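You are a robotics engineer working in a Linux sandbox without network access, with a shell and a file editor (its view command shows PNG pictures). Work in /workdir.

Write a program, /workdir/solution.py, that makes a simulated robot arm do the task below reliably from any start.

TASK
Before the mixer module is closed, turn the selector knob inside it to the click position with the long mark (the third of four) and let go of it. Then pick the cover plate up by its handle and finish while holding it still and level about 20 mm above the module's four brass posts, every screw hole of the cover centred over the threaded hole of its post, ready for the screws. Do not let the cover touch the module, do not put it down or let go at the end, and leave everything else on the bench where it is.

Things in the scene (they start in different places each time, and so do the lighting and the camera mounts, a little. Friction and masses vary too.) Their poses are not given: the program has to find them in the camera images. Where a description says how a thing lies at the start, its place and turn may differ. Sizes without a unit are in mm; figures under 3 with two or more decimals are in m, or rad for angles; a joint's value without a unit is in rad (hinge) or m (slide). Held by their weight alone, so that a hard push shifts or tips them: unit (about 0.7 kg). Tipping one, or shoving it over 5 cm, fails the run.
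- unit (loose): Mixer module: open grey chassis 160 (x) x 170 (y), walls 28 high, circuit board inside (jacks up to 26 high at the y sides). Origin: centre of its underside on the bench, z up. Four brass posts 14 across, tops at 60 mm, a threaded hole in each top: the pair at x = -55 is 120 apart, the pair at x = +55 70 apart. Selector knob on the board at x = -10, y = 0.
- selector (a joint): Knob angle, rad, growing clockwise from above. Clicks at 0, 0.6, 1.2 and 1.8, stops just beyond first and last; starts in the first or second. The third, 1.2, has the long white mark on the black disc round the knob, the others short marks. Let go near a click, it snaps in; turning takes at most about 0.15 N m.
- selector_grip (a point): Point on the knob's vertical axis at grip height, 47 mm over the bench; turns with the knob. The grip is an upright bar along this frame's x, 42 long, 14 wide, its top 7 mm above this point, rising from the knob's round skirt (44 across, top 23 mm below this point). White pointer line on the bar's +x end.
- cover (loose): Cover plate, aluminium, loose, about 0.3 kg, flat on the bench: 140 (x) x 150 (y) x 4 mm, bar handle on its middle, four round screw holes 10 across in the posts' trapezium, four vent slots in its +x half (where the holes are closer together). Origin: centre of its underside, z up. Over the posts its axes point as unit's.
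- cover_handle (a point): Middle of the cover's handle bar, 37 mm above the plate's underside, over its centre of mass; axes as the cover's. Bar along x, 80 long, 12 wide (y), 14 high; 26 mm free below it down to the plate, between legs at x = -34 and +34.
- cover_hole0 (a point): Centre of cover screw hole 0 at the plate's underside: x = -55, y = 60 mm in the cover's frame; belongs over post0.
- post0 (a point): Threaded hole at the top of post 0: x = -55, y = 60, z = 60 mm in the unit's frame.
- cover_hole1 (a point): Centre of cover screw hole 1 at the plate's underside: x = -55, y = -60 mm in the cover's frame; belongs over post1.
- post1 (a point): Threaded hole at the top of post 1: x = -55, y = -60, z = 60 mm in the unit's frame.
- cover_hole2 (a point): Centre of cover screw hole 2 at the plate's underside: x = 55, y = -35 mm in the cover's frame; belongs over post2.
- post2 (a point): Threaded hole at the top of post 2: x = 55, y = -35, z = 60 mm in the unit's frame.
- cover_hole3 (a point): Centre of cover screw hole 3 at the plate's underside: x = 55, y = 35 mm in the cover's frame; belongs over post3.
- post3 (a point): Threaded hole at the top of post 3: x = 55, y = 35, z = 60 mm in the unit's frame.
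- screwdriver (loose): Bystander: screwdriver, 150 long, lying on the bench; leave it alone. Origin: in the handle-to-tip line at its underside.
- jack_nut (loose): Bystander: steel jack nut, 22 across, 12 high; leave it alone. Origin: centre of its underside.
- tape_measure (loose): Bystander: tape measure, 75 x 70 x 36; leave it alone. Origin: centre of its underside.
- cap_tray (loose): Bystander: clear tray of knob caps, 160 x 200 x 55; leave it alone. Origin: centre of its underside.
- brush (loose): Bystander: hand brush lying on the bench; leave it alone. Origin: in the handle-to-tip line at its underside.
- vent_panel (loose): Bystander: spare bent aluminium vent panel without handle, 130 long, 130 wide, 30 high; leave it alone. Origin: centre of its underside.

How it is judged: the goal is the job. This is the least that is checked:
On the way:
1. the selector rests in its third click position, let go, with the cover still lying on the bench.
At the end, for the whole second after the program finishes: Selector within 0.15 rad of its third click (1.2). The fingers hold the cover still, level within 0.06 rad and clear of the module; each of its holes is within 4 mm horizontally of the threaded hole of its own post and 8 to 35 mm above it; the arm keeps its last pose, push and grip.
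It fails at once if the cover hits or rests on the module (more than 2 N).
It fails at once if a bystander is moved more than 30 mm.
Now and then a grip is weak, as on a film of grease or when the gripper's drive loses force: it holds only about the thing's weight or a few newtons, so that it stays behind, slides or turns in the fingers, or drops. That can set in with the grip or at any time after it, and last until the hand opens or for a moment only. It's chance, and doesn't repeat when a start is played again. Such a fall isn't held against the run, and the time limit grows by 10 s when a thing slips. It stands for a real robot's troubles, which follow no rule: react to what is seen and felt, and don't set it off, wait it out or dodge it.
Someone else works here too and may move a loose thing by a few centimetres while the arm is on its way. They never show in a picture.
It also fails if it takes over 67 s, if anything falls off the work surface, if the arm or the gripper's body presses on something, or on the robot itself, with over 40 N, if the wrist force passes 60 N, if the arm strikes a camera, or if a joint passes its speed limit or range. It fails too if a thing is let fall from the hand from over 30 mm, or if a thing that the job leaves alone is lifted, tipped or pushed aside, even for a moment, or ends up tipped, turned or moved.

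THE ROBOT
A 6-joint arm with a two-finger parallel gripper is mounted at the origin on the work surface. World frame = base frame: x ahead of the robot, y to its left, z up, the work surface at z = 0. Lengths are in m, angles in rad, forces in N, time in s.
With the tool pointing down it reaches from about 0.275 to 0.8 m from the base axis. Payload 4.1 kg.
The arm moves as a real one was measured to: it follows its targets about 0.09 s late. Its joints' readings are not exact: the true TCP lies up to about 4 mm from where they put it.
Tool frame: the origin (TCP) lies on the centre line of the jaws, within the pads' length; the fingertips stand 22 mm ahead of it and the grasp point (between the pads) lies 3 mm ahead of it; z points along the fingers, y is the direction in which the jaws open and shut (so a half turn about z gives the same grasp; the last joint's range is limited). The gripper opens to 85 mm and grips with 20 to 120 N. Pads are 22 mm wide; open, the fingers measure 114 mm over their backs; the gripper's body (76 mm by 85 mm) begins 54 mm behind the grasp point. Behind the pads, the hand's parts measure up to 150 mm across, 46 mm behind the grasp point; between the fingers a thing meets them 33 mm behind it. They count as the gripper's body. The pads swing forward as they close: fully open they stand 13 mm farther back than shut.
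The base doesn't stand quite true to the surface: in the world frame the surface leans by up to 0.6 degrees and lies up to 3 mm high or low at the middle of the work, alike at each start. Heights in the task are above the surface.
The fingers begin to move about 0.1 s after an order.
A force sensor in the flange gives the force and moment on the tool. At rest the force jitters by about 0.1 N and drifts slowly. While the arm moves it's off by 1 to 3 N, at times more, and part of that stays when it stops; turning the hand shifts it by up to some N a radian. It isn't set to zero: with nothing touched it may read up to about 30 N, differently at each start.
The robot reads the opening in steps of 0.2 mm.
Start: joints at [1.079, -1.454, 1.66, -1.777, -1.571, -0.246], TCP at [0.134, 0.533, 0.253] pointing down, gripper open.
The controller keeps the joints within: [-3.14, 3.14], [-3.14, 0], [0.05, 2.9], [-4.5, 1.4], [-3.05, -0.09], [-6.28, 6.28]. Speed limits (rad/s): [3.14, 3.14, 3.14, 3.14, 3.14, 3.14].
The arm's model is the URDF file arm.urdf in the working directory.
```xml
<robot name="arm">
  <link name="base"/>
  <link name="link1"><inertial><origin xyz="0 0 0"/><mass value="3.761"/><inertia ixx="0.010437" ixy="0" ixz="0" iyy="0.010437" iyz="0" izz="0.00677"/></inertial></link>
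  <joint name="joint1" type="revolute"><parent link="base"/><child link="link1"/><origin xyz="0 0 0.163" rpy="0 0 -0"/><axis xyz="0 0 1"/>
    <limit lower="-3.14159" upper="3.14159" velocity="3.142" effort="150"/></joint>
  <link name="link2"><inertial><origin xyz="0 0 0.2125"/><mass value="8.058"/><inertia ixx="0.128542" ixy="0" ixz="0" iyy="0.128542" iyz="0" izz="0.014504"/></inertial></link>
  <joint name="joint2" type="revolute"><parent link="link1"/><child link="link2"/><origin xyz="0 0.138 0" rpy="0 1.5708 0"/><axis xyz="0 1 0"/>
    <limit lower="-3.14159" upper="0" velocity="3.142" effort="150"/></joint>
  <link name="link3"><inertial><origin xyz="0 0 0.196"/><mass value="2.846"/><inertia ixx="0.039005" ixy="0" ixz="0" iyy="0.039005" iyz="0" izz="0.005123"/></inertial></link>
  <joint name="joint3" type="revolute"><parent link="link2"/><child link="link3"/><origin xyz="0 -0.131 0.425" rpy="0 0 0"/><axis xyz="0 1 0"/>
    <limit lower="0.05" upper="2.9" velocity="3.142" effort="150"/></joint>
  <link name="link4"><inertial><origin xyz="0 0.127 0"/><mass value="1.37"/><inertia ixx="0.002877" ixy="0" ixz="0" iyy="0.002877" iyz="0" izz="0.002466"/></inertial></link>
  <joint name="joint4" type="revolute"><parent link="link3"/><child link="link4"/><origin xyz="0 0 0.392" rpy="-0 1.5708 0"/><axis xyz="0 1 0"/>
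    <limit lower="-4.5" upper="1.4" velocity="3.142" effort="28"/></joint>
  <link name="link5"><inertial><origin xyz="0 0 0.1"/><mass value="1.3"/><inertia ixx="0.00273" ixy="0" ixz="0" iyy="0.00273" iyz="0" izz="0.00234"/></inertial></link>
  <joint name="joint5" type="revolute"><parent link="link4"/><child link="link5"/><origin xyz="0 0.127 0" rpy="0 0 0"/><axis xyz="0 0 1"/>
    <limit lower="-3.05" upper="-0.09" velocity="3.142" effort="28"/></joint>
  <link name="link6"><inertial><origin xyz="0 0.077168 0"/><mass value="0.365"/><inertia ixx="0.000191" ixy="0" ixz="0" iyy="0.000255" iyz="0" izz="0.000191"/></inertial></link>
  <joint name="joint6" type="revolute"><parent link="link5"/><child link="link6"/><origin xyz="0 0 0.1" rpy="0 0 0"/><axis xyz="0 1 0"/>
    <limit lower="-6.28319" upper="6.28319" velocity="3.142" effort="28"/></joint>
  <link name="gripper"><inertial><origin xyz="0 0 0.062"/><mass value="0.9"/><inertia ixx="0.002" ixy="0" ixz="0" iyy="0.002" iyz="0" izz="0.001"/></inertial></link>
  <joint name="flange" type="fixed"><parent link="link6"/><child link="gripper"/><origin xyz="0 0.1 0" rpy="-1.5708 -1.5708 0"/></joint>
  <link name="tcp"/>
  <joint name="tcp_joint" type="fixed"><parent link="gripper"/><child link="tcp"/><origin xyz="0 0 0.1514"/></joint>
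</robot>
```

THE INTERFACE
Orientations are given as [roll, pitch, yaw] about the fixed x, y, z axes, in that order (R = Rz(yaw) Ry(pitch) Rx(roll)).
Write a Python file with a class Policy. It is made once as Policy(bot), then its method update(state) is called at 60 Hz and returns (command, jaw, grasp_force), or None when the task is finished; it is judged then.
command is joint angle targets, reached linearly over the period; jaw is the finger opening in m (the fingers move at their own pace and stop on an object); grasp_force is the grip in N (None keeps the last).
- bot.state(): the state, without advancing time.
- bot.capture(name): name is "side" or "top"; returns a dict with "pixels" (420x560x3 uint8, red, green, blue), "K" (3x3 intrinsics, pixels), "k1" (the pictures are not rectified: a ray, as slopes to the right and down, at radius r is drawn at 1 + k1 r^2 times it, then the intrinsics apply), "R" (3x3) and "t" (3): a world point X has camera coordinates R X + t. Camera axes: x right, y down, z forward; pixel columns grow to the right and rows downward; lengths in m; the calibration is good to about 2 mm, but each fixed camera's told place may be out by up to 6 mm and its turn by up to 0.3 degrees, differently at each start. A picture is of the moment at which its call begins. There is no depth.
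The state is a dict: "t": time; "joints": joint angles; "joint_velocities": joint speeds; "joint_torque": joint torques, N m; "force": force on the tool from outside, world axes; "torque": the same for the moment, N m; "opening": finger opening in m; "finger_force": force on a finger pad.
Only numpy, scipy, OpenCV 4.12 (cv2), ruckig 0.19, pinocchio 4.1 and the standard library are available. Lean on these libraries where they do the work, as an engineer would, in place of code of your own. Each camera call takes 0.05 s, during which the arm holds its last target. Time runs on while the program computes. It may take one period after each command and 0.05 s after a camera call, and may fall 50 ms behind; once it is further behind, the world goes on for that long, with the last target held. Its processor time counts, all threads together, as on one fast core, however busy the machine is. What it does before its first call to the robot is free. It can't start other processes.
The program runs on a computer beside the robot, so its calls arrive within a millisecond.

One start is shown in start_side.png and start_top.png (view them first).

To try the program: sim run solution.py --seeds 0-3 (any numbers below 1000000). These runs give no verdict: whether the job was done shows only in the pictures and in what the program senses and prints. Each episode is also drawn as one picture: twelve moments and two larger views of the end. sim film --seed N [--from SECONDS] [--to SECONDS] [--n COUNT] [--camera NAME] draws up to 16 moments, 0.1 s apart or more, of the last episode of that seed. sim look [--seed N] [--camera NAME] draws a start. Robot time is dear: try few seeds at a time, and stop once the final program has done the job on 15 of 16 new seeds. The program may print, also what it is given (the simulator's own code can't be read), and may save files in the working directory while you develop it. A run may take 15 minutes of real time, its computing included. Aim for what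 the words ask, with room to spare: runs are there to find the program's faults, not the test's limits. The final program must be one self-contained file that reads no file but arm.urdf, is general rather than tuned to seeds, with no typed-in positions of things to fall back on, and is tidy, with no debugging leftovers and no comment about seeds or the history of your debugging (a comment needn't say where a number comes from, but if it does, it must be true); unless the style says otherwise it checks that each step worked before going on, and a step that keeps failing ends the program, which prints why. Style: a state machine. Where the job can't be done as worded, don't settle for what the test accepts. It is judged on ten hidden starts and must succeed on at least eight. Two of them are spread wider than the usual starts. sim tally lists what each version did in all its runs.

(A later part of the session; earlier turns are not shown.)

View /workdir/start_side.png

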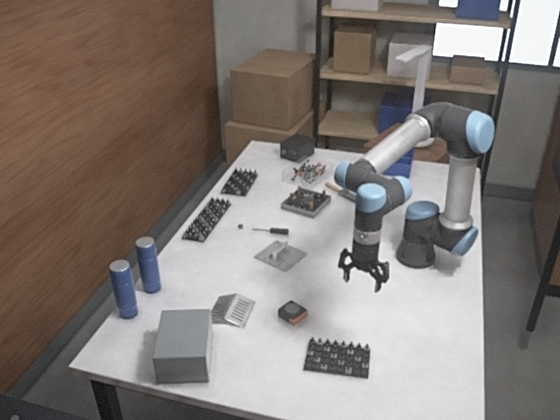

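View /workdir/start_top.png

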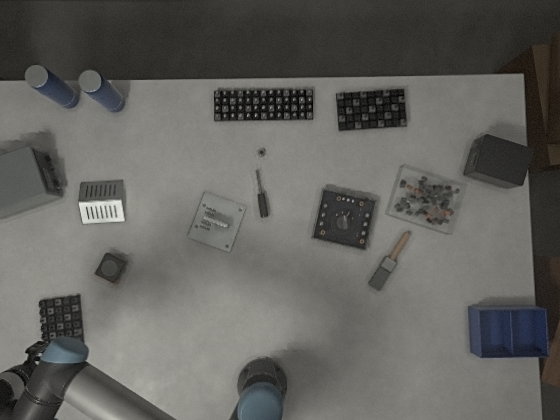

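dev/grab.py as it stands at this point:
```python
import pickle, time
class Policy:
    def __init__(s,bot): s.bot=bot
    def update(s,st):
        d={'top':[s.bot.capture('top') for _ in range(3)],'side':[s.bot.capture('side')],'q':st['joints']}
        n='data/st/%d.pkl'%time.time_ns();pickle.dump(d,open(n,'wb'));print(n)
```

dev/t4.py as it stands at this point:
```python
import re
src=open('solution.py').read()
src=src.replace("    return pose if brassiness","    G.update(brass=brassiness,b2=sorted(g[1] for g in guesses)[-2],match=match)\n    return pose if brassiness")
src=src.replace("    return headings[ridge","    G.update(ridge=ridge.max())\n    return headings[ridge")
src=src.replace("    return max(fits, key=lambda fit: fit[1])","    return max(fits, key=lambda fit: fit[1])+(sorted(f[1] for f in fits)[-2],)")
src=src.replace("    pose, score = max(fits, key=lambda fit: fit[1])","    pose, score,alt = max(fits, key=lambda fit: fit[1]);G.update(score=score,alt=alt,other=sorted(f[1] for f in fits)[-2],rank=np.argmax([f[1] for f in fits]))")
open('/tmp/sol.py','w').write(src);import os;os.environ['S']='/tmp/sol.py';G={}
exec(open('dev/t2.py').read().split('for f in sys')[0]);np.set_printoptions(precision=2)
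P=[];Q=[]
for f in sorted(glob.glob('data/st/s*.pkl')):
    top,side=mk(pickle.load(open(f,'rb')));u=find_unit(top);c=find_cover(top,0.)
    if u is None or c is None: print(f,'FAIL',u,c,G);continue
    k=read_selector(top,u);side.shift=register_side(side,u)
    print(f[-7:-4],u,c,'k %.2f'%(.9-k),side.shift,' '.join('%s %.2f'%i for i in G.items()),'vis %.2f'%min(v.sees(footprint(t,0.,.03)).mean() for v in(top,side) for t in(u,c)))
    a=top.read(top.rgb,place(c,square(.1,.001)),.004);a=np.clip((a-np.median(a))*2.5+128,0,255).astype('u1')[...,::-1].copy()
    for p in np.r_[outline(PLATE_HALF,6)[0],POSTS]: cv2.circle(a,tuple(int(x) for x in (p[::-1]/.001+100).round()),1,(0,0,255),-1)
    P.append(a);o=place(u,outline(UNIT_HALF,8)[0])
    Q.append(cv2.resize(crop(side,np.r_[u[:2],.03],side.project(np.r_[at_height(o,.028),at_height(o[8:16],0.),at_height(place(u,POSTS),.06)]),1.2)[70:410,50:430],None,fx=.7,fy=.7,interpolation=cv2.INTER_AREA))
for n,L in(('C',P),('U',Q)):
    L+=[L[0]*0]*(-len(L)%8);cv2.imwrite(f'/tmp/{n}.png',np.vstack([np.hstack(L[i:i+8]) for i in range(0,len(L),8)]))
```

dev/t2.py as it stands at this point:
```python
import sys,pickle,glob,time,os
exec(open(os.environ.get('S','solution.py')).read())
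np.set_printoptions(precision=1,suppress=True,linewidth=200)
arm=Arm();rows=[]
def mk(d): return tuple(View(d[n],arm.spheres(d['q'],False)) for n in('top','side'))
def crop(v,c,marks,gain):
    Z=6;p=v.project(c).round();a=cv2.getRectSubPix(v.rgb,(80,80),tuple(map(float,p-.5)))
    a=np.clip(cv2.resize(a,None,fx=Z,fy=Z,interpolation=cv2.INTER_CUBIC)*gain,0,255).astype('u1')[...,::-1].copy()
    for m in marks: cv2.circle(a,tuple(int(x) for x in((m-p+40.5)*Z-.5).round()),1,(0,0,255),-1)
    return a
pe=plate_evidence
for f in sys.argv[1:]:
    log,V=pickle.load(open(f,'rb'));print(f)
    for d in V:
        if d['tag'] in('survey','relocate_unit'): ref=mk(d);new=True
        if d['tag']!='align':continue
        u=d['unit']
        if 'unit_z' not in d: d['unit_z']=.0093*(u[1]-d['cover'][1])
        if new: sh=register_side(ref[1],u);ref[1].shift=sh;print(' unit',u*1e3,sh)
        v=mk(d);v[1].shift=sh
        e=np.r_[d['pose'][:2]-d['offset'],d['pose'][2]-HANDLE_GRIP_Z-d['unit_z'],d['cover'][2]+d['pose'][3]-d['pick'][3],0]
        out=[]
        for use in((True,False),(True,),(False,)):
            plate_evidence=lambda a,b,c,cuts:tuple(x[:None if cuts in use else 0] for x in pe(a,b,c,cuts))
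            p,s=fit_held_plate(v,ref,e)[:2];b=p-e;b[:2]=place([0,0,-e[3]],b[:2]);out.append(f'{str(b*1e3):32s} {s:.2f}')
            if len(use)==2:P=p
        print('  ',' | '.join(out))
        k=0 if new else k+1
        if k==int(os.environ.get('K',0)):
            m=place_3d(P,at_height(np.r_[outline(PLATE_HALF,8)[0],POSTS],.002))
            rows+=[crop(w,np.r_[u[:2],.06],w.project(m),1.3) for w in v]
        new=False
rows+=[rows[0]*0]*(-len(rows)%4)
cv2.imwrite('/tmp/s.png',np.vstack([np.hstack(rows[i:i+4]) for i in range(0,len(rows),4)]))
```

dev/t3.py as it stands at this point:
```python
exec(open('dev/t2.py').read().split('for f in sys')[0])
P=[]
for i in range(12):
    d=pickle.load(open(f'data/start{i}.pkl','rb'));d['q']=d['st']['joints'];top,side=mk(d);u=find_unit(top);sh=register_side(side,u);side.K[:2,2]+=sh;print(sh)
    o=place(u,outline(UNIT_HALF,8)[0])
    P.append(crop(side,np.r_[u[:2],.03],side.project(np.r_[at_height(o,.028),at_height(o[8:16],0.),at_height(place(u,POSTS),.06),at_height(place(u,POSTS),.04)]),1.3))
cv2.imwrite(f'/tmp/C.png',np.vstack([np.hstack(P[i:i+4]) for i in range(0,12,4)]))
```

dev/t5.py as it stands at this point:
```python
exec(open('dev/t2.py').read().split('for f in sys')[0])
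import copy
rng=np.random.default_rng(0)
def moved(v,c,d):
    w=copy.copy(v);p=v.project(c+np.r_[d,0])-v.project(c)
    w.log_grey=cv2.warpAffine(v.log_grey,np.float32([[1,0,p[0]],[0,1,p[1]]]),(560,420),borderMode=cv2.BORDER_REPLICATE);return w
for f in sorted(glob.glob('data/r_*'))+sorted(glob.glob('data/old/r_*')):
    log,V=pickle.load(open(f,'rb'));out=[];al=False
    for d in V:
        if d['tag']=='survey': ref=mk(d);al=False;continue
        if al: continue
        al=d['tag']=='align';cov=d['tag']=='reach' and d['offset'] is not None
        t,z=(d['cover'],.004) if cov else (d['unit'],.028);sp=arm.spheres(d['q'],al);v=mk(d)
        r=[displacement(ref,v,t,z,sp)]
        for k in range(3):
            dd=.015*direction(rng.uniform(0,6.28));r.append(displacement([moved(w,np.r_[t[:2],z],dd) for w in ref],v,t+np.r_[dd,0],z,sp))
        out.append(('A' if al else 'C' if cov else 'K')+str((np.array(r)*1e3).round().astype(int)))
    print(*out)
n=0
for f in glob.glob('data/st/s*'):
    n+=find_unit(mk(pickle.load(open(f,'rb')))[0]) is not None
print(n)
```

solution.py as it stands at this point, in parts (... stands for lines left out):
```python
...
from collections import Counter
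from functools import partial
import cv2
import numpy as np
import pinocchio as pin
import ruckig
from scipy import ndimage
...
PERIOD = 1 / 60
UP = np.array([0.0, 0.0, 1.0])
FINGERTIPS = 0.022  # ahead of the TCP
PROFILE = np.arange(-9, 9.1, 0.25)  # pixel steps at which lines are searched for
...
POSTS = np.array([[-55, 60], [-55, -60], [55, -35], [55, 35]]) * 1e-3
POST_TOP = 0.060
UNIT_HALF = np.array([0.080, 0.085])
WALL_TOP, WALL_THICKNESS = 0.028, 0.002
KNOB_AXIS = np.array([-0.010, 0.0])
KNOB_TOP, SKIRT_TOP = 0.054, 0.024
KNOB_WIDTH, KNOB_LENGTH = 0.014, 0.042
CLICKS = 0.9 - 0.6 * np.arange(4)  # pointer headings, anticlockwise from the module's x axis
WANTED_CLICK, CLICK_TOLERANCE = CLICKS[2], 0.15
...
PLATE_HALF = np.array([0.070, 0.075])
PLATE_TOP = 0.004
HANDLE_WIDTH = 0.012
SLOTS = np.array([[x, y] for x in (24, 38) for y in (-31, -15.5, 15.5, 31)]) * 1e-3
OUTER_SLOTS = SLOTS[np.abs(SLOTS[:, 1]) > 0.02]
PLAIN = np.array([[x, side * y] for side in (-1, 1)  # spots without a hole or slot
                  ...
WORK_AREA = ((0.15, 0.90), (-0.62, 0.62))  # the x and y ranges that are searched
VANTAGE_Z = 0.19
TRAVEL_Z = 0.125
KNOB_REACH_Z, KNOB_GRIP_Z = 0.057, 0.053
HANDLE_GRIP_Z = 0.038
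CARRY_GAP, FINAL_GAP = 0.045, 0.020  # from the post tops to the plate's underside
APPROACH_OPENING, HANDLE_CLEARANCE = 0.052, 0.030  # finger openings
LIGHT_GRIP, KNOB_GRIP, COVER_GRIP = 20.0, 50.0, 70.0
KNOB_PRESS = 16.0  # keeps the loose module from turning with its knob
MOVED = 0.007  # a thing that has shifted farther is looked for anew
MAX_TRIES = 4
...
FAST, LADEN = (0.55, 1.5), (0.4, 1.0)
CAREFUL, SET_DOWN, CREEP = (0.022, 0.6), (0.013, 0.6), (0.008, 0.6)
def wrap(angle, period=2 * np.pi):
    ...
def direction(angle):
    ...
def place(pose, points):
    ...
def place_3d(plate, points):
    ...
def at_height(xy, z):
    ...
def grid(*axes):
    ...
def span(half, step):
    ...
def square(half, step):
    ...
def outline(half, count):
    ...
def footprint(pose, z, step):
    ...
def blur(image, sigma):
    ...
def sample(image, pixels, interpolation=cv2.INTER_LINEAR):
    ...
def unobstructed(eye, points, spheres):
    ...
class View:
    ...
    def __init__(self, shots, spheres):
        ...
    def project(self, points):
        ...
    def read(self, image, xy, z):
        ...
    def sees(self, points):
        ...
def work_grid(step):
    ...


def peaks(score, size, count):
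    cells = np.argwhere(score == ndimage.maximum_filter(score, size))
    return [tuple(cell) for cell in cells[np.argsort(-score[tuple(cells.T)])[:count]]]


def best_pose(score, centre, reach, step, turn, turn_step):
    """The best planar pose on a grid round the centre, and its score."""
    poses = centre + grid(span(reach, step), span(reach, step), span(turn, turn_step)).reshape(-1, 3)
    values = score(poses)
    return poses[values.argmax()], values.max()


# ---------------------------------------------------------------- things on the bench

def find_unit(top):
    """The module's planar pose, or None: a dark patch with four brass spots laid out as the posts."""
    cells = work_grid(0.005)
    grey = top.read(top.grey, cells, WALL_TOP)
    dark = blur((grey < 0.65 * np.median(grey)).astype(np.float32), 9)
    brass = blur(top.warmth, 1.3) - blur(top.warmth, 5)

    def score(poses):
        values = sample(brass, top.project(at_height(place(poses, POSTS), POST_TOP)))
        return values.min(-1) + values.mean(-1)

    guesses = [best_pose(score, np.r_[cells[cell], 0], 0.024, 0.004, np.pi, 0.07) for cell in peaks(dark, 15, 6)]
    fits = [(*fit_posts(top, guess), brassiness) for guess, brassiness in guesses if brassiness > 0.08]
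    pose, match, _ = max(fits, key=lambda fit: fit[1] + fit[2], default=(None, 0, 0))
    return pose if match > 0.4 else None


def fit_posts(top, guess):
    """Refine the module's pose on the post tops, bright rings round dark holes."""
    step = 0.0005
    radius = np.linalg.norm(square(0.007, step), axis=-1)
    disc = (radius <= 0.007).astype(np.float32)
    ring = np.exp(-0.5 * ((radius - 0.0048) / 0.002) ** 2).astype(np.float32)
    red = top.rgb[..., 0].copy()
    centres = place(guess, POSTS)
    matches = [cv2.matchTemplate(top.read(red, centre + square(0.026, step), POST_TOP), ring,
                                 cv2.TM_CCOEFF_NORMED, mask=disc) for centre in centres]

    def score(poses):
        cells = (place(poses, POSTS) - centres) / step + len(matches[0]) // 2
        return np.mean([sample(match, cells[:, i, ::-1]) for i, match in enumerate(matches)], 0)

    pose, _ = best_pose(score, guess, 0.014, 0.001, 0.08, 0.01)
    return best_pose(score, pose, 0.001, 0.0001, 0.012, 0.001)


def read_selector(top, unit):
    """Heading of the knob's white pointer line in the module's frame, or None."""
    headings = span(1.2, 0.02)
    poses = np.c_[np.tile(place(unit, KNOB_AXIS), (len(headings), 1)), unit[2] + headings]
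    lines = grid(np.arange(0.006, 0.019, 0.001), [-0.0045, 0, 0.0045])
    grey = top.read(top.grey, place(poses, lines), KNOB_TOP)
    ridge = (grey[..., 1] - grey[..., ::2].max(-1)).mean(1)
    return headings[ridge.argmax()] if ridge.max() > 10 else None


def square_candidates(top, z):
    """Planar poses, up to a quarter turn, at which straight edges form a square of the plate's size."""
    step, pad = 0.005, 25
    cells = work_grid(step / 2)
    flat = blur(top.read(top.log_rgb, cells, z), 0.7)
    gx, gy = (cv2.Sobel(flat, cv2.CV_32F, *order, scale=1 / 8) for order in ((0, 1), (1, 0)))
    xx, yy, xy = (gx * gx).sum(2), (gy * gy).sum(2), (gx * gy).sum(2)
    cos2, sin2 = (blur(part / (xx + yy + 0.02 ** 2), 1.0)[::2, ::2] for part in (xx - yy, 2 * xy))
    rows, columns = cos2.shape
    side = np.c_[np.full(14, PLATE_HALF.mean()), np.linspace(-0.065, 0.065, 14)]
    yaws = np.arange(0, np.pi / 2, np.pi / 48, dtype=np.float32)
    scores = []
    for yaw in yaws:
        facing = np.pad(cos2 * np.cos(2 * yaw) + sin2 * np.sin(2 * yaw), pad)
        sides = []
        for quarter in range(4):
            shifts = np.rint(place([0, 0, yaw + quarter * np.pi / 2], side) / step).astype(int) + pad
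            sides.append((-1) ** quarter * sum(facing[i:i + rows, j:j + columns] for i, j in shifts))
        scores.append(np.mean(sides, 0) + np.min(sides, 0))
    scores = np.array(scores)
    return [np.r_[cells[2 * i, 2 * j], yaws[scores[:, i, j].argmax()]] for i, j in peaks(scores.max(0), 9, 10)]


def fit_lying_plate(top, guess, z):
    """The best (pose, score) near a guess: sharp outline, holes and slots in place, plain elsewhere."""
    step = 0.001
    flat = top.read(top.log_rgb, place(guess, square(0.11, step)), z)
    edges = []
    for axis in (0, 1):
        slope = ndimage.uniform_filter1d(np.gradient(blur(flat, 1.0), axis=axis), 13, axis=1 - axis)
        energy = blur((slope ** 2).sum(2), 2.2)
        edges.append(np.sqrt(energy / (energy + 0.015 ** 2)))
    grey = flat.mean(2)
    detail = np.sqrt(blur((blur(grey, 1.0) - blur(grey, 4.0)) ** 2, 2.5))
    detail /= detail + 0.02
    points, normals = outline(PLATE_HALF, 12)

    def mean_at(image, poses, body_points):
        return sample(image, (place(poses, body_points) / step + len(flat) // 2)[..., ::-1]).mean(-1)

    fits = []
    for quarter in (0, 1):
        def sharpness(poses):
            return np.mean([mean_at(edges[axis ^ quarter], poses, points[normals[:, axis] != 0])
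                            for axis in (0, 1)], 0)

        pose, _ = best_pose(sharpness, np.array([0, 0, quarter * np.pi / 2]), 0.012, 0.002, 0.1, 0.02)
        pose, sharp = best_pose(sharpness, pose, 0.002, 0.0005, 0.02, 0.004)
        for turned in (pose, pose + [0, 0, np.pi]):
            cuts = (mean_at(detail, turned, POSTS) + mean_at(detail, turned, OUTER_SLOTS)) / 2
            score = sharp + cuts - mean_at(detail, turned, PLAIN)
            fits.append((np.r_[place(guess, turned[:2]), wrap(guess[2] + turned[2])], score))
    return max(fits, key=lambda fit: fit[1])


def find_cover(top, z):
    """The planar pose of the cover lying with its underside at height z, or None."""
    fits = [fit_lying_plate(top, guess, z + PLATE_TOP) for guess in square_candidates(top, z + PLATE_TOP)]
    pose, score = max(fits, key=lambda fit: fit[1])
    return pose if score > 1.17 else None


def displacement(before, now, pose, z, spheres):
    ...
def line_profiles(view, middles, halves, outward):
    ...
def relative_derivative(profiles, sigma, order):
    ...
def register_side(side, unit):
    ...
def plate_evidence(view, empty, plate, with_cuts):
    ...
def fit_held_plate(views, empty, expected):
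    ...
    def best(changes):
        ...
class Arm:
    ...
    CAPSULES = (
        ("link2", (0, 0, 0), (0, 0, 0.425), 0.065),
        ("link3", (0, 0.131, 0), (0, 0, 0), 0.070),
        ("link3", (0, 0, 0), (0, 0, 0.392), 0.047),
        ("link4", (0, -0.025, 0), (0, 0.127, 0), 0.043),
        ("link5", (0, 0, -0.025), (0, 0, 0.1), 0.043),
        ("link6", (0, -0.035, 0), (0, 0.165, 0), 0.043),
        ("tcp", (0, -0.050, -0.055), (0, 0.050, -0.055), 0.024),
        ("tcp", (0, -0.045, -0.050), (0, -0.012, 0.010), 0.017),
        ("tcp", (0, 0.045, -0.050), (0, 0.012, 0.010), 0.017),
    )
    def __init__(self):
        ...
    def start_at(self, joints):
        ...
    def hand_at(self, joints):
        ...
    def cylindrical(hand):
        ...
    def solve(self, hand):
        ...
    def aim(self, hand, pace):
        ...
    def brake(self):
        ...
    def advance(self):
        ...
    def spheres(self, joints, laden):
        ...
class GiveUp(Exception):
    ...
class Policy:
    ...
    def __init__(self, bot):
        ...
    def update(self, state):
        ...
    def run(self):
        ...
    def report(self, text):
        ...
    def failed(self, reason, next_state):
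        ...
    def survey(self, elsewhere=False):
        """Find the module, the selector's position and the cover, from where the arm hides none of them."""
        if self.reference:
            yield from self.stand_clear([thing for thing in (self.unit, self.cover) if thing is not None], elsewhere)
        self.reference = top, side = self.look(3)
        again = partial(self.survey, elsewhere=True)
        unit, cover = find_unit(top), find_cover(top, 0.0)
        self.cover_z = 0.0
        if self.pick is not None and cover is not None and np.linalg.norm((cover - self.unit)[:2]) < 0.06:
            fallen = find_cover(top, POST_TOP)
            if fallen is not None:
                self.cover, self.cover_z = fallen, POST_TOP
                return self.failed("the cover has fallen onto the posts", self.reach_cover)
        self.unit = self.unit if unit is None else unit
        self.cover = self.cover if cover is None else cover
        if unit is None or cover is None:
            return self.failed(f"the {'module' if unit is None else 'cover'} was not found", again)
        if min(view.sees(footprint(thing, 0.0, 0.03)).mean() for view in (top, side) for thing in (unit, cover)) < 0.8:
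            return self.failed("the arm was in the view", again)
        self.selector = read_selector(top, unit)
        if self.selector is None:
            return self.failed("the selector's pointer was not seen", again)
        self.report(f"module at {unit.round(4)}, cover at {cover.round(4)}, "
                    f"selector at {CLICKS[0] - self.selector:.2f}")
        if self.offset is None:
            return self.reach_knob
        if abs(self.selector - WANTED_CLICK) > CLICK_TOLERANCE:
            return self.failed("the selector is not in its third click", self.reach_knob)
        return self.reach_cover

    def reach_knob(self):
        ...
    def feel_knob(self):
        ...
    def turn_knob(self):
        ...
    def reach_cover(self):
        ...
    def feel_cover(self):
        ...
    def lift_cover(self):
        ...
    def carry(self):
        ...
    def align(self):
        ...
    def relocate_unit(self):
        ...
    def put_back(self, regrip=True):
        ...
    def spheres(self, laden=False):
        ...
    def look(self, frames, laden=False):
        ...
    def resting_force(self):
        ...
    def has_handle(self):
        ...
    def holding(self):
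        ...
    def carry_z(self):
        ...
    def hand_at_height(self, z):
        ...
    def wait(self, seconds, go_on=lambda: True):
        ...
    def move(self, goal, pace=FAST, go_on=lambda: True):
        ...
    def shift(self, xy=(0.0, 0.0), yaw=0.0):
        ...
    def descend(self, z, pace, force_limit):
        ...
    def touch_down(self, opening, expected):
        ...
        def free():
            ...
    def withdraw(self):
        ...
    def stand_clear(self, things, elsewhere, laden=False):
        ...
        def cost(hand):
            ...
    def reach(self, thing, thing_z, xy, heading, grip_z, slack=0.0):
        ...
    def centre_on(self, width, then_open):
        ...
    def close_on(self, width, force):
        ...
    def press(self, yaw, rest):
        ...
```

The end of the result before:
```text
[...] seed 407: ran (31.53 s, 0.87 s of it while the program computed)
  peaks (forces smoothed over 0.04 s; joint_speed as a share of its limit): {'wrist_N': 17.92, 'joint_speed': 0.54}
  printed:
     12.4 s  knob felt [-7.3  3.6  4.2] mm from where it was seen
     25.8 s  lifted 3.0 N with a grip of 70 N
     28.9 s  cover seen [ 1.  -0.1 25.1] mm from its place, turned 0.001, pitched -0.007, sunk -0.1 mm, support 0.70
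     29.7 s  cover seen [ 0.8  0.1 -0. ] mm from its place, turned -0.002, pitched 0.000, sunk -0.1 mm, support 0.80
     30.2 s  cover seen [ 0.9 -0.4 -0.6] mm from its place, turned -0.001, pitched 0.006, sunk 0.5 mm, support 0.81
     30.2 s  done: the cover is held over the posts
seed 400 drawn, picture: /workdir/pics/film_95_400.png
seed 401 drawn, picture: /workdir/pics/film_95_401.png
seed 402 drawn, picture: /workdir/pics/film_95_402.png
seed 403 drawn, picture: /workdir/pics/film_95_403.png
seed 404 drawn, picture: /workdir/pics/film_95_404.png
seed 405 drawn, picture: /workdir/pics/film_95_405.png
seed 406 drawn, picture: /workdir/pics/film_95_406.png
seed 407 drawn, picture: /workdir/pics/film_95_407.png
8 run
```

```bash
cd /workdir; sim run solution.py --seeds 408-415 | grep -v "drawn"
```

```text
seed 408: ran (37.74 s, 1.12 s of it while the program computed)
  peaks (forces smoothed over 0.04 s; joint_speed as a share of its limit): {'wrist_N': 17.03, 'joint_speed': 0.54}; upsets: ['unit was moved 26 mm at 1.5 s']
  printed:
      0.0 s  module at [ 0.6002  0.1824 -0.097 ], cover at [ 0.4239 -0.3709 -0.1309], selector at 0.64
      3.2 s  the knob was not where it had been seen
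      4.8 s  module at [ 0.6261  0.1776 -0.098 ], cover at [ 0.4239 -0.3709 -0.1309], selector at 0.60
     17.5 s  knob felt [0.2 8.5 3.1] mm from where it was seen
     22.8 s  module at [ 0.6262  0.1776 -0.098 ], cover at [ 0.4239 -0.3709 -0.1309], selector at 1.20
     32.2 s  lifted 3.2 N with a grip of 70 N
     35.1 s  cover seen [ 3.1 -0.4 23.7] mm from its place, turned 0.000, pitched 0.000, sunk 1.2 mm, support 0.71
     35.9 s  cover seen [-0.9  0.6  1.2] mm from its place, turned 0.000, pitched -0.002, sunk -0.0 mm, support 0.71
     36.4 s  cover seen [-0.9  0.2 -0.3] mm from its place, turned 0.000, pitched 0.000, sunk 0.9 mm, support 0.72
     36.4 s  done: the cover is held over the posts
seed 409: ran (32.06 s, 0.66 s of it while the program computed)
  peaks (forces smoothed over 0.04 s; joint_speed as a share of its limit): {'wrist_N': 17.59, 'joint_speed': 0.54}
  printed:
      0.0 s  module at [0.485  0.1659 0.293 ], cover at [ 0.4306 -0.2794  2.6005], selector at 0.58
     12.9 s  knob felt [5.4 4.1 3. ] mm from where it was seen
     17.8 s  module at [0.4851 0.1654 0.293 ], cover at [ 0.4314 -0.2782  2.6045], selector at 1.22
     25.8 s  lifted 2.5 N with a grip of 70 N
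     29.4 s  cover seen [-7.4 -1.7 25.4] mm from its place, turned 0.002, pitched -0.002, sunk -0.4 mm, support 0.61
     30.2 s  cover seen [ 0.4 -0.1 -2.4] mm from its place, turned -0.002, pitched 0.002, sunk 2.0 mm, support 0.61
     30.8 s  cover seen [ 0.4 -0.4 -1.4] mm from its place, turned -0.002, pitched 0.004, sunk 2.3 mm, support 0.59
     30.8 s  done: the cover is held over the posts
seed 410: ran (7.52 s, 1.15 s of it while the program computed)
  peaks (forces smoothed over 0.04 s; joint_speed as a share of its limit): {'wrist_N': 2.5, 'joint_speed': 0.4}
  printed:
      0.0 s  the module was not found
      1.6 s  the module was not found
      3.8 s  the module was not found
      5.7 s  giving up: the module was not found, 4 times
seed 411: ran (36.18 s, 0.94 s of it while the program computed)
  peaks (forces smoothed over 0.04 s; joint_speed as a share of its limit): {'wrist_N': 19.55, 'joint_speed': 0.56}; upsets: ['unit was moved 29 mm at 2.4 s']
  printed:
      0.0 s  module at [ 0.4761 -0.3075 -0.123 ], cover at [ 0.5515  0.3233 -1.309 ], selector at 0.02
      3.9 s  the knob was not where it had been seen
      4.8 s  module at [ 0.447  -0.3046 -0.121 ], cover at [ 0.5515  0.3233 -1.309 ], selector at 0.02
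     17.3 s  knob felt [ 7.4 -5.8 -0.9] mm from where it was seen
     22.2 s  module at [ 0.4464 -0.3057 -0.126 ], cover at [ 0.5515  0.3233 -1.309 ], selector at 1.22
     30.4 s  lifted 3.0 N with a grip of 70 N
     33.4 s  cover seen [-2.5 -0.1 28. ] mm from its place, turned 0.000, pitched -0.011, sunk -3.0 mm, support 0.58
     34.3 s  cover seen [-1.   0.1  0.5] mm from its place, turned -0.001, pitched 0.000, sunk -3.5 mm, support 0.63
     34.9 s  cover seen [-1.   0.2  0.6] mm from its place, turned 0.000, pitched -0.009, sunk -3.9 mm, support 0.63
     34.9 s  done: the cover is held over the posts
seed 412: ran (34.73 s, 0.8 s of it while the program computed)
  peaks (forces smoothed over 0.04 s; joint_speed as a share of its limit): {'wrist_N': 16.89, 'joint_speed': 0.54}
  printed:
      0.0 s  module at [ 0.4755  0.1987 -0.16  ], cover at [ 0.547  -0.048   1.5548], selector at -0.04
     13.1 s  knob felt [ 2.4 -2.5  3.3] mm from where it was seen
     18.0 s  module at [ 0.4765  0.1991 -0.16  ], cover at [ 0.547  -0.048   1.5508], selector at 1.20
     26.0 s  lifted 0.3 N with a grip of 7 N
     26.0 s  the grip did not bear the cover firmly
     29.1 s  lifted 3.8 N with a grip of 70 N
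     32.0 s  cover seen [-3.8  0.7 24. ] mm from its place, turned -0.002, pitched -0.017, sunk 1.0 mm, support 0.57
     32.9 s  cover seen [1.1 0.6 0.2] mm from its place, turned 0.002, pitched -0.004, sunk 0.8 mm, support 0.64
     33.4 s  cover seen [ 0.6  0.4 -0.3] mm from its place, turned 0.000, pitched -0.009, sunk 1.1 mm, support 0.64
     33.4 s  done: the cover is held over the posts
seed 413: ran (34.62 s, 0.93 s of it while the program computed)
  peaks (forces smoothed over 0.04 s; joint_speed as a share of its limit): {'wrist_N': 18.3, 'joint_speed': 0.54}; upsets: ['unit was moved 29 mm at 1.6 s']
  printed:
      0.0 s  module at [ 0.534   0.1778 -0.341 ], cover at [ 0.6387 -0.1743 -0.5036], selector at 0.02
      3.1 s  the knob was not where it had been seen
      4.2 s  module at [ 0.5301  0.1493 -0.342 ], cover at [ 0.6388 -0.1742 -0.505 ], selector at 0.02
     16.5 s  knob felt [-9.   2.4  2.8] mm from where it was seen
     21.6 s  module at [ 0.532  0.149 -0.35 ], cover at [ 0.6392 -0.1744 -0.509 ], selector at 1.20
     29.6 s  lifted 3.1 N with a grip of 70 N
     31.9 s  cover seen [ 4.4 -1.2 27.5] mm from its place, turned 0.000, pitched 0.007, sunk -2.5 mm, support 0.76
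     32.8 s  cover seen [-0.8  0.3  0.4] mm from its place, turned 0.000, pitched 0.007, sunk -2.9 mm, support 0.83
     33.3 s  cover seen [-0.5  0.2  0.2] mm from its place, turned 0.000, pitched 0.004, sunk -2.9 mm, support 0.84
     33.3 s  done: the cover is held over the posts
seed 414: ran (31.62 s, 0.59 s of it while the program computed)
  peaks (forces smoothed over 0.04 s; joint_speed as a share of its limit): {'wrist_N': 17.48, 'joint_speed': 0.54}
  printed:
      0.0 s  module at [0.4628 0.2882 0.227 ], cover at [ 0.5956 -0.2383 -0.9817], selector at 0.00
     12.6 s  knob felt [-5.   2.5  4.2] mm from where it was seen
     17.6 s  module at [0.4641 0.2884 0.223 ], cover at [ 0.5961 -0.2392 -0.9817], selector at 1.14
     26.1 s  lifted 3.1 N with a grip of 71 N
     28.9 s  cover seen [ 1.8  1.3 24.2] mm from its place, turned 0.001, pitched 0.007, sunk 0.7 mm, support 0.65
     29.7 s  cover seen [-2.7 -0.6  0.2] mm from its place, turned 0.001, pitched 0.017, sunk 0.5 mm, support 0.62
     30.3 s  cover seen [-0.6 -0.3  0.9] mm from its place, turned -0.001, pitched 0.011, sunk -0.3 mm, support 0.60
     30.3 s  done: the cover is held over the posts
seed 415: ran (31.61 s, 0.68 s of it while the program computed)
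  peaks (forces smoothed over 0.04 s; joint_speed as a share of its limit): {'wrist_N': 16.73, 'joint_speed': 0.59}
  printed:
      0.0 s  module at [ 0.6165 -0.0755 -0.21  ], cover at [0.5836 0.2062 2.2147], selector at 0.62
     13.7 s  knob felt [-2.6  4.9  0.7] mm from where it was seen
     18.4 s  module at [ 0.619  -0.0763 -0.207 ], cover at [0.5833 0.2055 2.2147], selector at 1.20
     26.1 s  lifted 3.0 N with a grip of 70 N
     28.9 s  cover seen [ 3.8 -0.8 23.5] mm from its place, turned -0.000, pitched -0.004, sunk 1.5 mm, support 0.64
     29.7 s  cover seen [-2.6  0.5  0.6] mm from its place, turned -0.000, pitched -0.011, sunk 0.9 mm, support 0.64
     30.3 s  cover seen [-0.6  0.1  0.1] mm from its place, turned -0.000, pitched -0.006, sunk 1.1 mm, support 0.65
     30.3 s  done: the cover is held over the posts
8 run
```

```bash
cd /workdir; sim run dev/grab.py --seeds 410 | awk '/^seed/{s=$2} /data\/st/{sub(":","",s); system("mv " $1 " data/st/s" s ".pkl")}'
cat > dev/t6.py <<'E'
src=open('solution.py').read().replace("    fits = [(*fit_posts","    print([(g.round(3),round(float(b),2),fit_posts(top,g)) for g,b in guesses],[dark[c] for c in peaks(dark,15,6)],sep='\\n')\n    fits = [(*fit_posts")
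open('/tmp/sol.py','w').write(src);import os;os.environ['S']='/tmp/sol.py'
exec(open('dev/t2.py').read().split('for f in sys')[0]);np.set_printoptions(precision=3)
top,side=mk(pickle.load(open('data/st/s410.pkl','rb')));find_unit(top)
cv2.imwrite('/tmp/s.png',cv2.resize(top.rgb[100:300,130:430,::-1],None,fx=6,fy=6,interpolation=cv2.INTER_CUBIC).clip(0,255).astype('u1'))
E
python3 dev/t6.py
```

View /tmp/s.png

```text
[(array([ 0.875, -0.379,  0.   ]), 0.02, (array([ 0.887, -0.369, -0.092]), np.float32(0.2770091))), (array([ 0.875, -0.055, -0.84 ]), 0.02, (array([ 0.887, -0.064, -0.932]), np.float32(0.2398231))), (array([0.166, 0.599, 2.17 ]), 0.05, (array([0.168, 0.595, 2.125]), np.float32(0.30076623))), (array([ 0.487, -0.596,  1.96 ]), 0.08, (array([ 0.488, -0.605,  2.01 ]), np.float32(0.27914947))), (array([ 0.871,  0.516, -2.1  ]), 0.04, (array([ 0.881,  0.503, -2.012]), np.float32(0.2618872))), (array([ 0.381,  0.319, -1.61 ]), 0.14, (array([ 0.376,  0.325, -1.554]), np.float32(0.37867305)))]
[np.float32(0.9291525), np.float32(0.8474816), np.float32(0.84005123), np.float32(0.7041075), np.float32(0.67975897), np.float32(0.61839485)]
```

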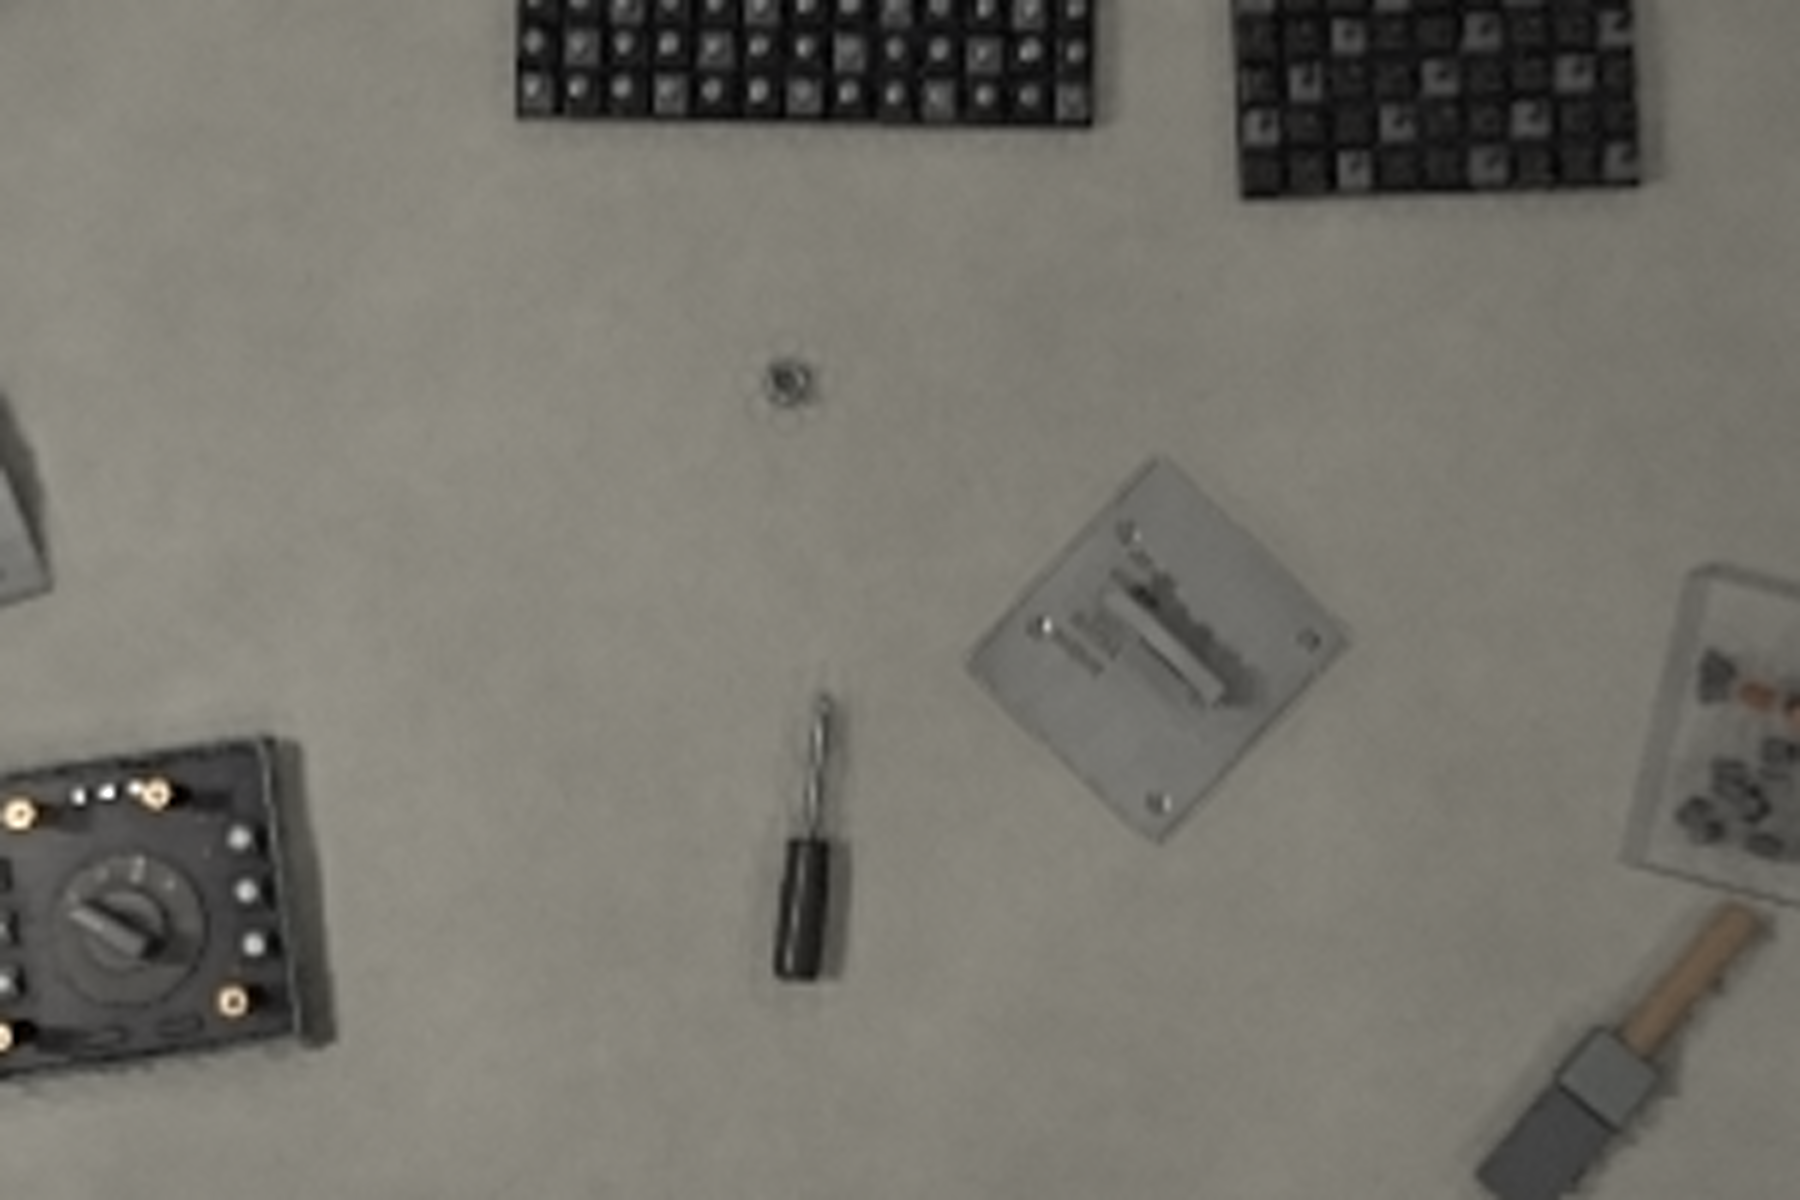

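```bash
cd /workdir; cp solution.py dev/prev.py; python3 - <<'E'
s=open('solution.py').read()
a=s.index("def find_unit");b=s.index("def fit_posts")
s=s[:a]+'''def find_unit(top):
    """The module's planar pose, or None: four brass rings laid out as the posts."""
    step = 0.004
    cells = work_grid(step)
    brass = top.read(blur(top.warmth, 1.3) - blur(top.warmth, 5), cells, POST_TOP)
    yaws = span(np.pi, 0.06)
    scores = []
    for yaw in yaws:
        spots = shifted(brass, place([0, 0, yaw], POSTS) / step)
        scores.append(spots.min(0) + spots.mean(0))
    fits = [(*fit_posts(top, guess), brassiness) for guess, brassiness in peak_poses(scores, cells, yaws, 5)]
    pose, match, brassiness = max(fits, key=lambda fit: fit[1] + fit[2])
    return pose if match + brassiness > 0.65 else None


'''+s[b:]
a=s.index("def peaks");b=s.index("def best_pose")
s=s[:a]+'''def shifted(image, offsets):
    """For each offset in cells, the image as seen from that far off each cell."""
    offsets = np.rint(offsets).astype(int)
    pad = np.abs(offsets).max()
    padded = np.pad(image, pad)
    return np.array([padded[i:i + image.shape[0], j:j + image.shape[1]] for i, j in offsets + pad])


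def peak_poses(scores, cells, yaws, count):
    """The highest local peaks, as (planar pose, score), of one score map for each yaw."""
    best, best_yaw = np.max(scores, 0), yaws[np.argmax(scores, 0)]
    peak = best == ndimage.maximum_filter(best, 9)
    poses, values = np.c_[cells[peak], best_yaw[peak]], best[peak]
    return [(poses[i], values[i]) for i in np.argsort(-values)[:count]]


'''+s[b:]
def rep(a,b):
    global s
    assert s.count(a)==1,a
    s=s.replace(a,b)
rep("    step, pad = 0.005, 25\n","    step = 0.005\n");rep("    rows, columns = cos2.shape\n","")
a=s.index("        facing = np.pad(");b=s.index("def fit_lying_plate")
s=s[:a]+'''        facing = cos2 * np.cos(2 * yaw) + sin2 * np.sin(2 * yaw)
        sides = [(-1) ** quarter * shifted(facing, place([0, 0, yaw + quarter * np.pi / 2], side) / step).sum(0)
                 for quarter in range(4)]
        scores.append(np.mean(sides, 0) + np.min(sides, 0))
    return [pose for pose, _ in peak_poses(scores, cells[::2, ::2], yaws, 10)]


'''+s[b:]
open('solution.py','w').write(s)
E
cat > dev/t7.py <<'E'
old={};exec(open('dev/prev.py').read(),old)
src=open('solution.py').read().replace("    return pose if match +","    G.update(m=match,b=brassiness,sum=match+brassiness,other=max([f[1]+f[2] for f in fits if np.linalg.norm((f[0]-pose)[:2])>.005]),rank=np.argmax([f[1]+f[2] for f in fits]))\n    return pose if match +")
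src=src.replace("    return headings[ridge","    G.update(ridge=ridge.max())\n    return headings[ridge")
open('/tmp/sol.py','w').write(src);import os;os.environ['S']='/tmp/sol.py';G={}
exec(open('dev/t2.py').read().split('for f in sys')[0]);np.set_printoptions(precision=3)
D=[(f,pickle.load(open(f,'rb'))) for f in sorted(glob.glob('data/st/s*'))]
for i in range(12):
    d=pickle.load(open(f'data/start{i}.pkl','rb'));d['q']=d['st']['joints'];D.append((i,d))
for f in glob.glob('data/r_*')+glob.glob('data/old/r_*'): D+=[(f,d) for d in pickle.load(open(f,'rb'))[1][1:] if d['tag']=='survey']
R=[]
for f,d in D:
    top,side=mk(d);t=time.time();u=find_unit(top);t=time.time()-t;k=read_selector(top,u);u0=old['find_unit'](top);c=find_cover(top,0.);c0=old['find_cover'](top,0.)
    R.append([*G.values(),abs(wrap(.9-k,.6)),0 if u0 is None else abs(u-u0)[:2].max()*1e3,abs(c-c0).max(),t])
    if u0 is None: print(f,u,.9-k,G,register_side(side,u))
print(len(R),list(G),'click du dc t');print(np.min(R,0));print(np.max(R,0))
E
python3 dev/t7.py
```

```text
data/st/s410.pkl [0.386 0.338 0.162] 0.0 {'m': np.float32(0.66819704), 'b': np.float32(0.533283), 'sum': np.float32(1.20148), 'other': np.float32(0.5279838), 'rank': np.int64(0), 'ridge': np.float32(45.793667)} [ 0.5 -1.5]
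75 ['m', 'b', 'sum', 'other', 'rank', 'ridge'] click du dc t
[ 0.52   0.165  0.741  0.333  0.    26.091  0.     0.     0.     0.493]
[ 0.795  0.533  1.201  0.617  0.    70.897  0.06   0.3    0.     0.88 ]
```

```bash
cd /workdir; sed -i 's/peak_poses(scores, cells, yaws, 5)/peak_poses(scores, cells, yaws, 3)/' solution.py; python3 dev/t7.py | tail -2; awk 'length>120' solution.py; sim run solution.py --seeds 410 | grep -v drawn;  sim run solution.py --seeds 500-507 | grep -v drawn
```

```text
[ 0.52   0.165  0.741  0.327  0.    26.091  0.     0.     0.     0.325]
[ 0.795  0.533  1.201  0.608  0.    70.897  0.06   0.3    0.     0.659]
seed 410: ran (31.57 s, 0.73 s of it while the program computed)
  peaks (forces smoothed over 0.04 s; joint_speed as a share of its limit): {'wrist_N': 19.75, 'joint_speed': 0.54}
  printed:
      0.0 s  module at [0.3861 0.3377 0.162 ], cover at [ 0.5338 -0.2033  0.8188], selector at 0.00
     12.1 s  knob felt [-3.  -9.9  4.7] mm from where it was seen
     17.0 s  module at [0.3904 0.3383 0.153 ], cover at [ 0.5335 -0.2037  0.8228], selector at 1.12
     25.9 s  lifted 2.7 N with a grip of 70 N
     28.9 s  cover seen [ 2.8  1.8 24.6] mm from its place, turned 0.000, pitched -0.011, sunk 0.4 mm, support 0.78
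     29.8 s  cover seen [ 0.7 -0.4 -0.1] mm from its place, turned 0.000, pitched -0.002, sunk 0.5 mm, support 0.76
     30.3 s  cover seen [ 0.2 -0.2 -0.3] mm from its place, turned 0.000, pitched -0.006, sunk 0.7 mm, support 0.76
     30.3 s  done: the cover is held over the posts
1 run
seed 500: ran (35.76 s, 1.32 s of it while the program computed)
  peaks (forces smoothed over 0.04 s; joint_speed as a share of its limit): {'wrist_N': 18.82, 'joint_speed': 0.57}; upsets: ['unit was moved 22 mm at 2.2 s']
  printed:
      0.0 s  module at [ 0.5563 -0.0667 -0.072 ], cover at [ 0.5933  0.2603 -1.4079], selector at 0.02
      3.8 s  the knob was not where it had been seen
      4.7 s  module at [ 0.5722 -0.0813 -0.073 ], cover at [ 0.5934  0.2598 -1.4159], selector at 0.02
     17.2 s  knob felt [-4.4  5.8  0.7] mm from where it was seen
     22.1 s  module at [ 0.5721 -0.0822 -0.073 ], cover at [ 0.5933  0.2603 -1.4079], selector at 1.18
     30.4 s  lifted 2.8 N with a grip of 70 N
     33.1 s  cover seen [ 0.6 -0.2 24.9] mm from its place, turned -0.000, pitched 0.013, sunk 0.1 mm, support 0.74
     33.9 s  cover seen [-0.6 -0.2 -0.8] mm from its place, turned 0.001, pitched 0.011, sunk 0.9 mm, support 0.75
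     34.5 s  cover seen [-0.2  0.  -0.5] mm from its place, turned 0.000, pitched 0.009, sunk 1.0 mm, support 0.75
     34.5 s  done: the cover is held over the posts
seed 501: ran (31.31 s, 0.74 s of it while the program computed)
  peaks (forces smoothed over 0.04 s; joint_speed as a share of its limit): {'wrist_N': 17.84, 'joint_speed': 0.54}
  printed:
      0.0 s  module at [ 0.5007  0.1811 -0.214 ], cover at [ 0.5097 -0.1928 -2.5245], selector at 0.62
     12.9 s  knob felt [8.  0.5 3.1] mm from where it was seen
     17.7 s  module at [ 0.5007  0.1811 -0.214 ], cover at [ 0.5097 -0.1928 -2.5245], selector at 1.20
     26.1 s  lifted 3.0 N with a grip of 70 N
     28.6 s  cover seen [-1.7  0.6 26. ] mm from its place, turned 0.000, pitched 0.026, sunk -1.0 mm, support 0.68
     29.5 s  cover seen [-1.8  0.   0.1] mm from its place, turned 0.000, pitched 0.015, sunk -1.1 mm, support 0.72
     30.0 s  cover seen [-1.   0.  -0.1] mm from its place, turned 0.001, pitched 0.011, sunk -1.0 mm, support 0.72
     30.0 s  done: the cover is held over the posts
seed 502: ran (35.89 s, 1.52 s of it while the program computed)
  peaks (forces smoothed over 0.04 s; joint_speed as a share of its limit): {'wrist_N': 17.36, 'joint_speed': 0.54}; upsets: ['unit was moved 20 mm at 1.4 s']
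  printed:
      0.0 s  module at [0.5062 0.3383 0.037 ], cover at [ 0.4776 -0.1165 -1.7071], selector at 0.04
      3.0 s  the knob was not where it had been seen
      4.2 s  module at [0.5065 0.3186 0.036 ], cover at [ 0.4776 -0.1165 -1.7071], selector at 0.04
     16.4 s  knob felt [-6.1  0.8  4.6] mm from where it was seen
     21.7 s  module at [0.5087 0.3195 0.032 ], cover at [ 0.4776 -0.1165 -1.7071], selector at 1.20
     30.6 s  lifted 2.5 N with a grip of 70 N
     33.2 s  cover seen [ 2.7  1.  24.7] mm from its place, turned 0.002, pitched -0.041, sunk 0.2 mm, support 0.63
     34.1 s  cover seen [-0.1 -0.9 -0. ] mm from its place, turned -0.001, pitched -0.009, sunk 0.2 mm, support 0.73
     34.6 s  cover seen [-0.6 -0.1  1.2] mm from its place, turned -0.001, pitched -0.007, sunk -1.0 mm, support 0.71
     34.6 s  done: the cover is held over the posts
seed 503: ran (31.81 s, 0.82 s of it while the program computed)
  peaks (forces smoothed over 0.04 s; joint_speed as a share of its limit): {'wrist_N': 17.61, 'joint_speed': 0.6}
  printed:
      0.0 s  module at [ 0.487  -0.0773 -0.045 ], cover at [0.4683 0.2486 1.3599], selector at 0.60
     13.7 s  knob felt [6.  0.6 0.7] mm from where it was seen
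     18.3 s  module at [ 0.4868 -0.0775 -0.042 ], cover at [0.4696 0.248  1.3584], selector at 1.22
     26.7 s  lifted 3.5 N with a grip of 70 N
     29.1 s  cover seen [ 0.8  1.7 25. ] mm from its place, turned 0.000, pitched 0.000, sunk -0.0 mm, support 0.68
     30.0 s  cover seen [-0.4 -1.2 -0.9] mm from its place, turned -0.000, pitched 0.000, sunk 0.9 mm, support 0.69
     30.5 s  cover seen [ 0.2 -0.6 -0.6] mm from its place, turned -0.001, pitched 0.006, sunk 1.0 mm, support 0.70
     30.5 s  done: the cover is held over the posts
seed 504: ran (32.05 s, 1.37 s of it while the program computed)
  peaks (forces smoothed over 0.04 s; joint_speed as a share of its limit): {'wrist_N': 17.36, 'joint_speed': 0.62}
  printed:
      0.0 s  module at [ 0.5012 -0.0385  0.172 ], cover at [0.509  0.2561 2.0944], selector at 0.56
     14.4 s  knob felt [-1.1 -0.4  1.1] mm from where it was seen
     19.0 s  module at [ 0.5036 -0.0385  0.172 ], cover at [0.5076 0.2556 2.0958], selector at 1.18
     27.0 s  lifted 3.4 N with a grip of 70 N
     29.4 s  cover seen [ 0.1  0.1 24.1] mm from its place, turned -0.001, pitched -0.007, sunk 0.9 mm, support 0.64
     30.2 s  cover seen [ 0.  -0.1 -0.1] mm from its place, turned 0.001, pitched -0.006, sunk 1.0 mm, support 0.65
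     30.8 s  cover seen [-0.1 -0.1 -0.1] mm from its place, turned 0.001, pitched -0.004, sunk 1.0 mm, support 0.65
     30.8 s  done: the cover is held over the posts
seed 505: ran (33.11 s, 1.06 s of it while the program computed)
  peaks (forces smoothed over 0.04 s; joint_speed as a share of its limit): {'wrist_N': 18.39, 'joint_speed': 0.54}
  printed:
      0.0 s  module at [ 0.4615 -0.2425  0.401 ], cover at [0.5473 0.3061 2.9052], selector at 0.04
     14.5 s  knob felt [-0.6 -5.8 -0.6] mm from where it was seen
     19.3 s  module at [ 0.4629 -0.2423  0.402 ], cover at [0.5473 0.3061 2.9052], selector at 1.18
     27.6 s  lifted 3.0 N with a grip of 70 N
     30.5 s  cover seen [ 0.9  0.2 22.5] mm from its place, turned 0.000, pitched -0.021, sunk 2.5 mm, support 0.79
     31.3 s  cover seen [-0.4  0.5  0.5] mm from its place, turned 0.001, pitched -0.011, sunk 2.0 mm, support 0.82
     31.8 s  cover seen [ 0.  -0.2  1. ] mm from its place, turned -0.000, pitched -0.021, sunk 1.3 mm, support 0.81
     31.8 s  done: the cover is held over the posts
seed 506: ran (35.86 s, 1.01 s of it while the program computed)
  peaks (forces smoothed over 0.04 s; joint_speed as a share of its limit): {'wrist_N': 17.34, 'joint_speed': 0.54}; upsets: ['unit was moved 34 mm at 1.5 s']
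  printed:
      0.0 s  module at [ 0.5343  0.1158 -0.145 ], cover at [ 0.4833 -0.1704  2.5165], selector at 0.60
      3.0 s  the knob was not where it had been seen
      4.2 s  module at [ 0.5182  0.0858 -0.144 ], cover at [ 0.4833 -0.1704  2.5165], selector at 0.60
     17.0 s  knob felt [0.5 1.7 2.2] mm from where it was seen
     21.6 s  module at [ 0.5183  0.0855 -0.146 ], cover at [ 0.4833 -0.1704  2.5165], selector at 1.20
     29.6 s  lifted 2.5 N with a grip of 70 N
     33.2 s  cover seen [-3.6 -0.4 25. ] mm from its place, turned 0.001, pitched -0.021, sunk -0.0 mm, support 0.70
     34.0 s  cover seen [-0.2  0.3 -1.6] mm from its place, turned -0.001, pitched -0.004, sunk 1.6 mm, support 0.71
     34.6 s  cover seen [-0.7  0.1 -0.6] mm from its place, turned -0.001, pitched -0.007, sunk 1.4 mm, support 0.69
     34.6 s  done: the cover is held over the posts
seed 507: ran (32.21 s, 1.26 s of it while the program computed)
  peaks (forces smoothed over 0.04 s; joint_speed as a share of its limit): {'wrist_N': 16.99, 'joint_speed': 0.54}
  printed:
      0.0 s  module at [ 0.4813  0.2529 -0.092 ], cover at [ 0.4717 -0.1248  1.4733], selector at 0.58
     13.4 s  knob felt [ 1.1 -4.8  3.8] mm from where it was seen
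     18.1 s  module at [ 0.4818  0.2532 -0.092 ], cover at [ 0.4712 -0.1243  1.4653], selector at 1.18
     26.6 s  lifted 3.1 N with a grip of 70 N
     29.6 s  cover seen [ 0.   0.1 24. ] mm from its place, turned -0.001, pitched -0.017, sunk 1.0 mm, support 0.77
     30.4 s  cover seen [ 0.1  0.9 -0. ] mm from its place, turned 0.001, pitched -0.015, sunk 1.0 mm, support 0.85
     30.9 s  cover seen [ 0.8  0.1 -0.6] mm from its place, turned 0.000, pitched -0.002, sunk 1.6 mm, support 0.85
     30.9 s  done: the cover is held over the posts
8 run
```

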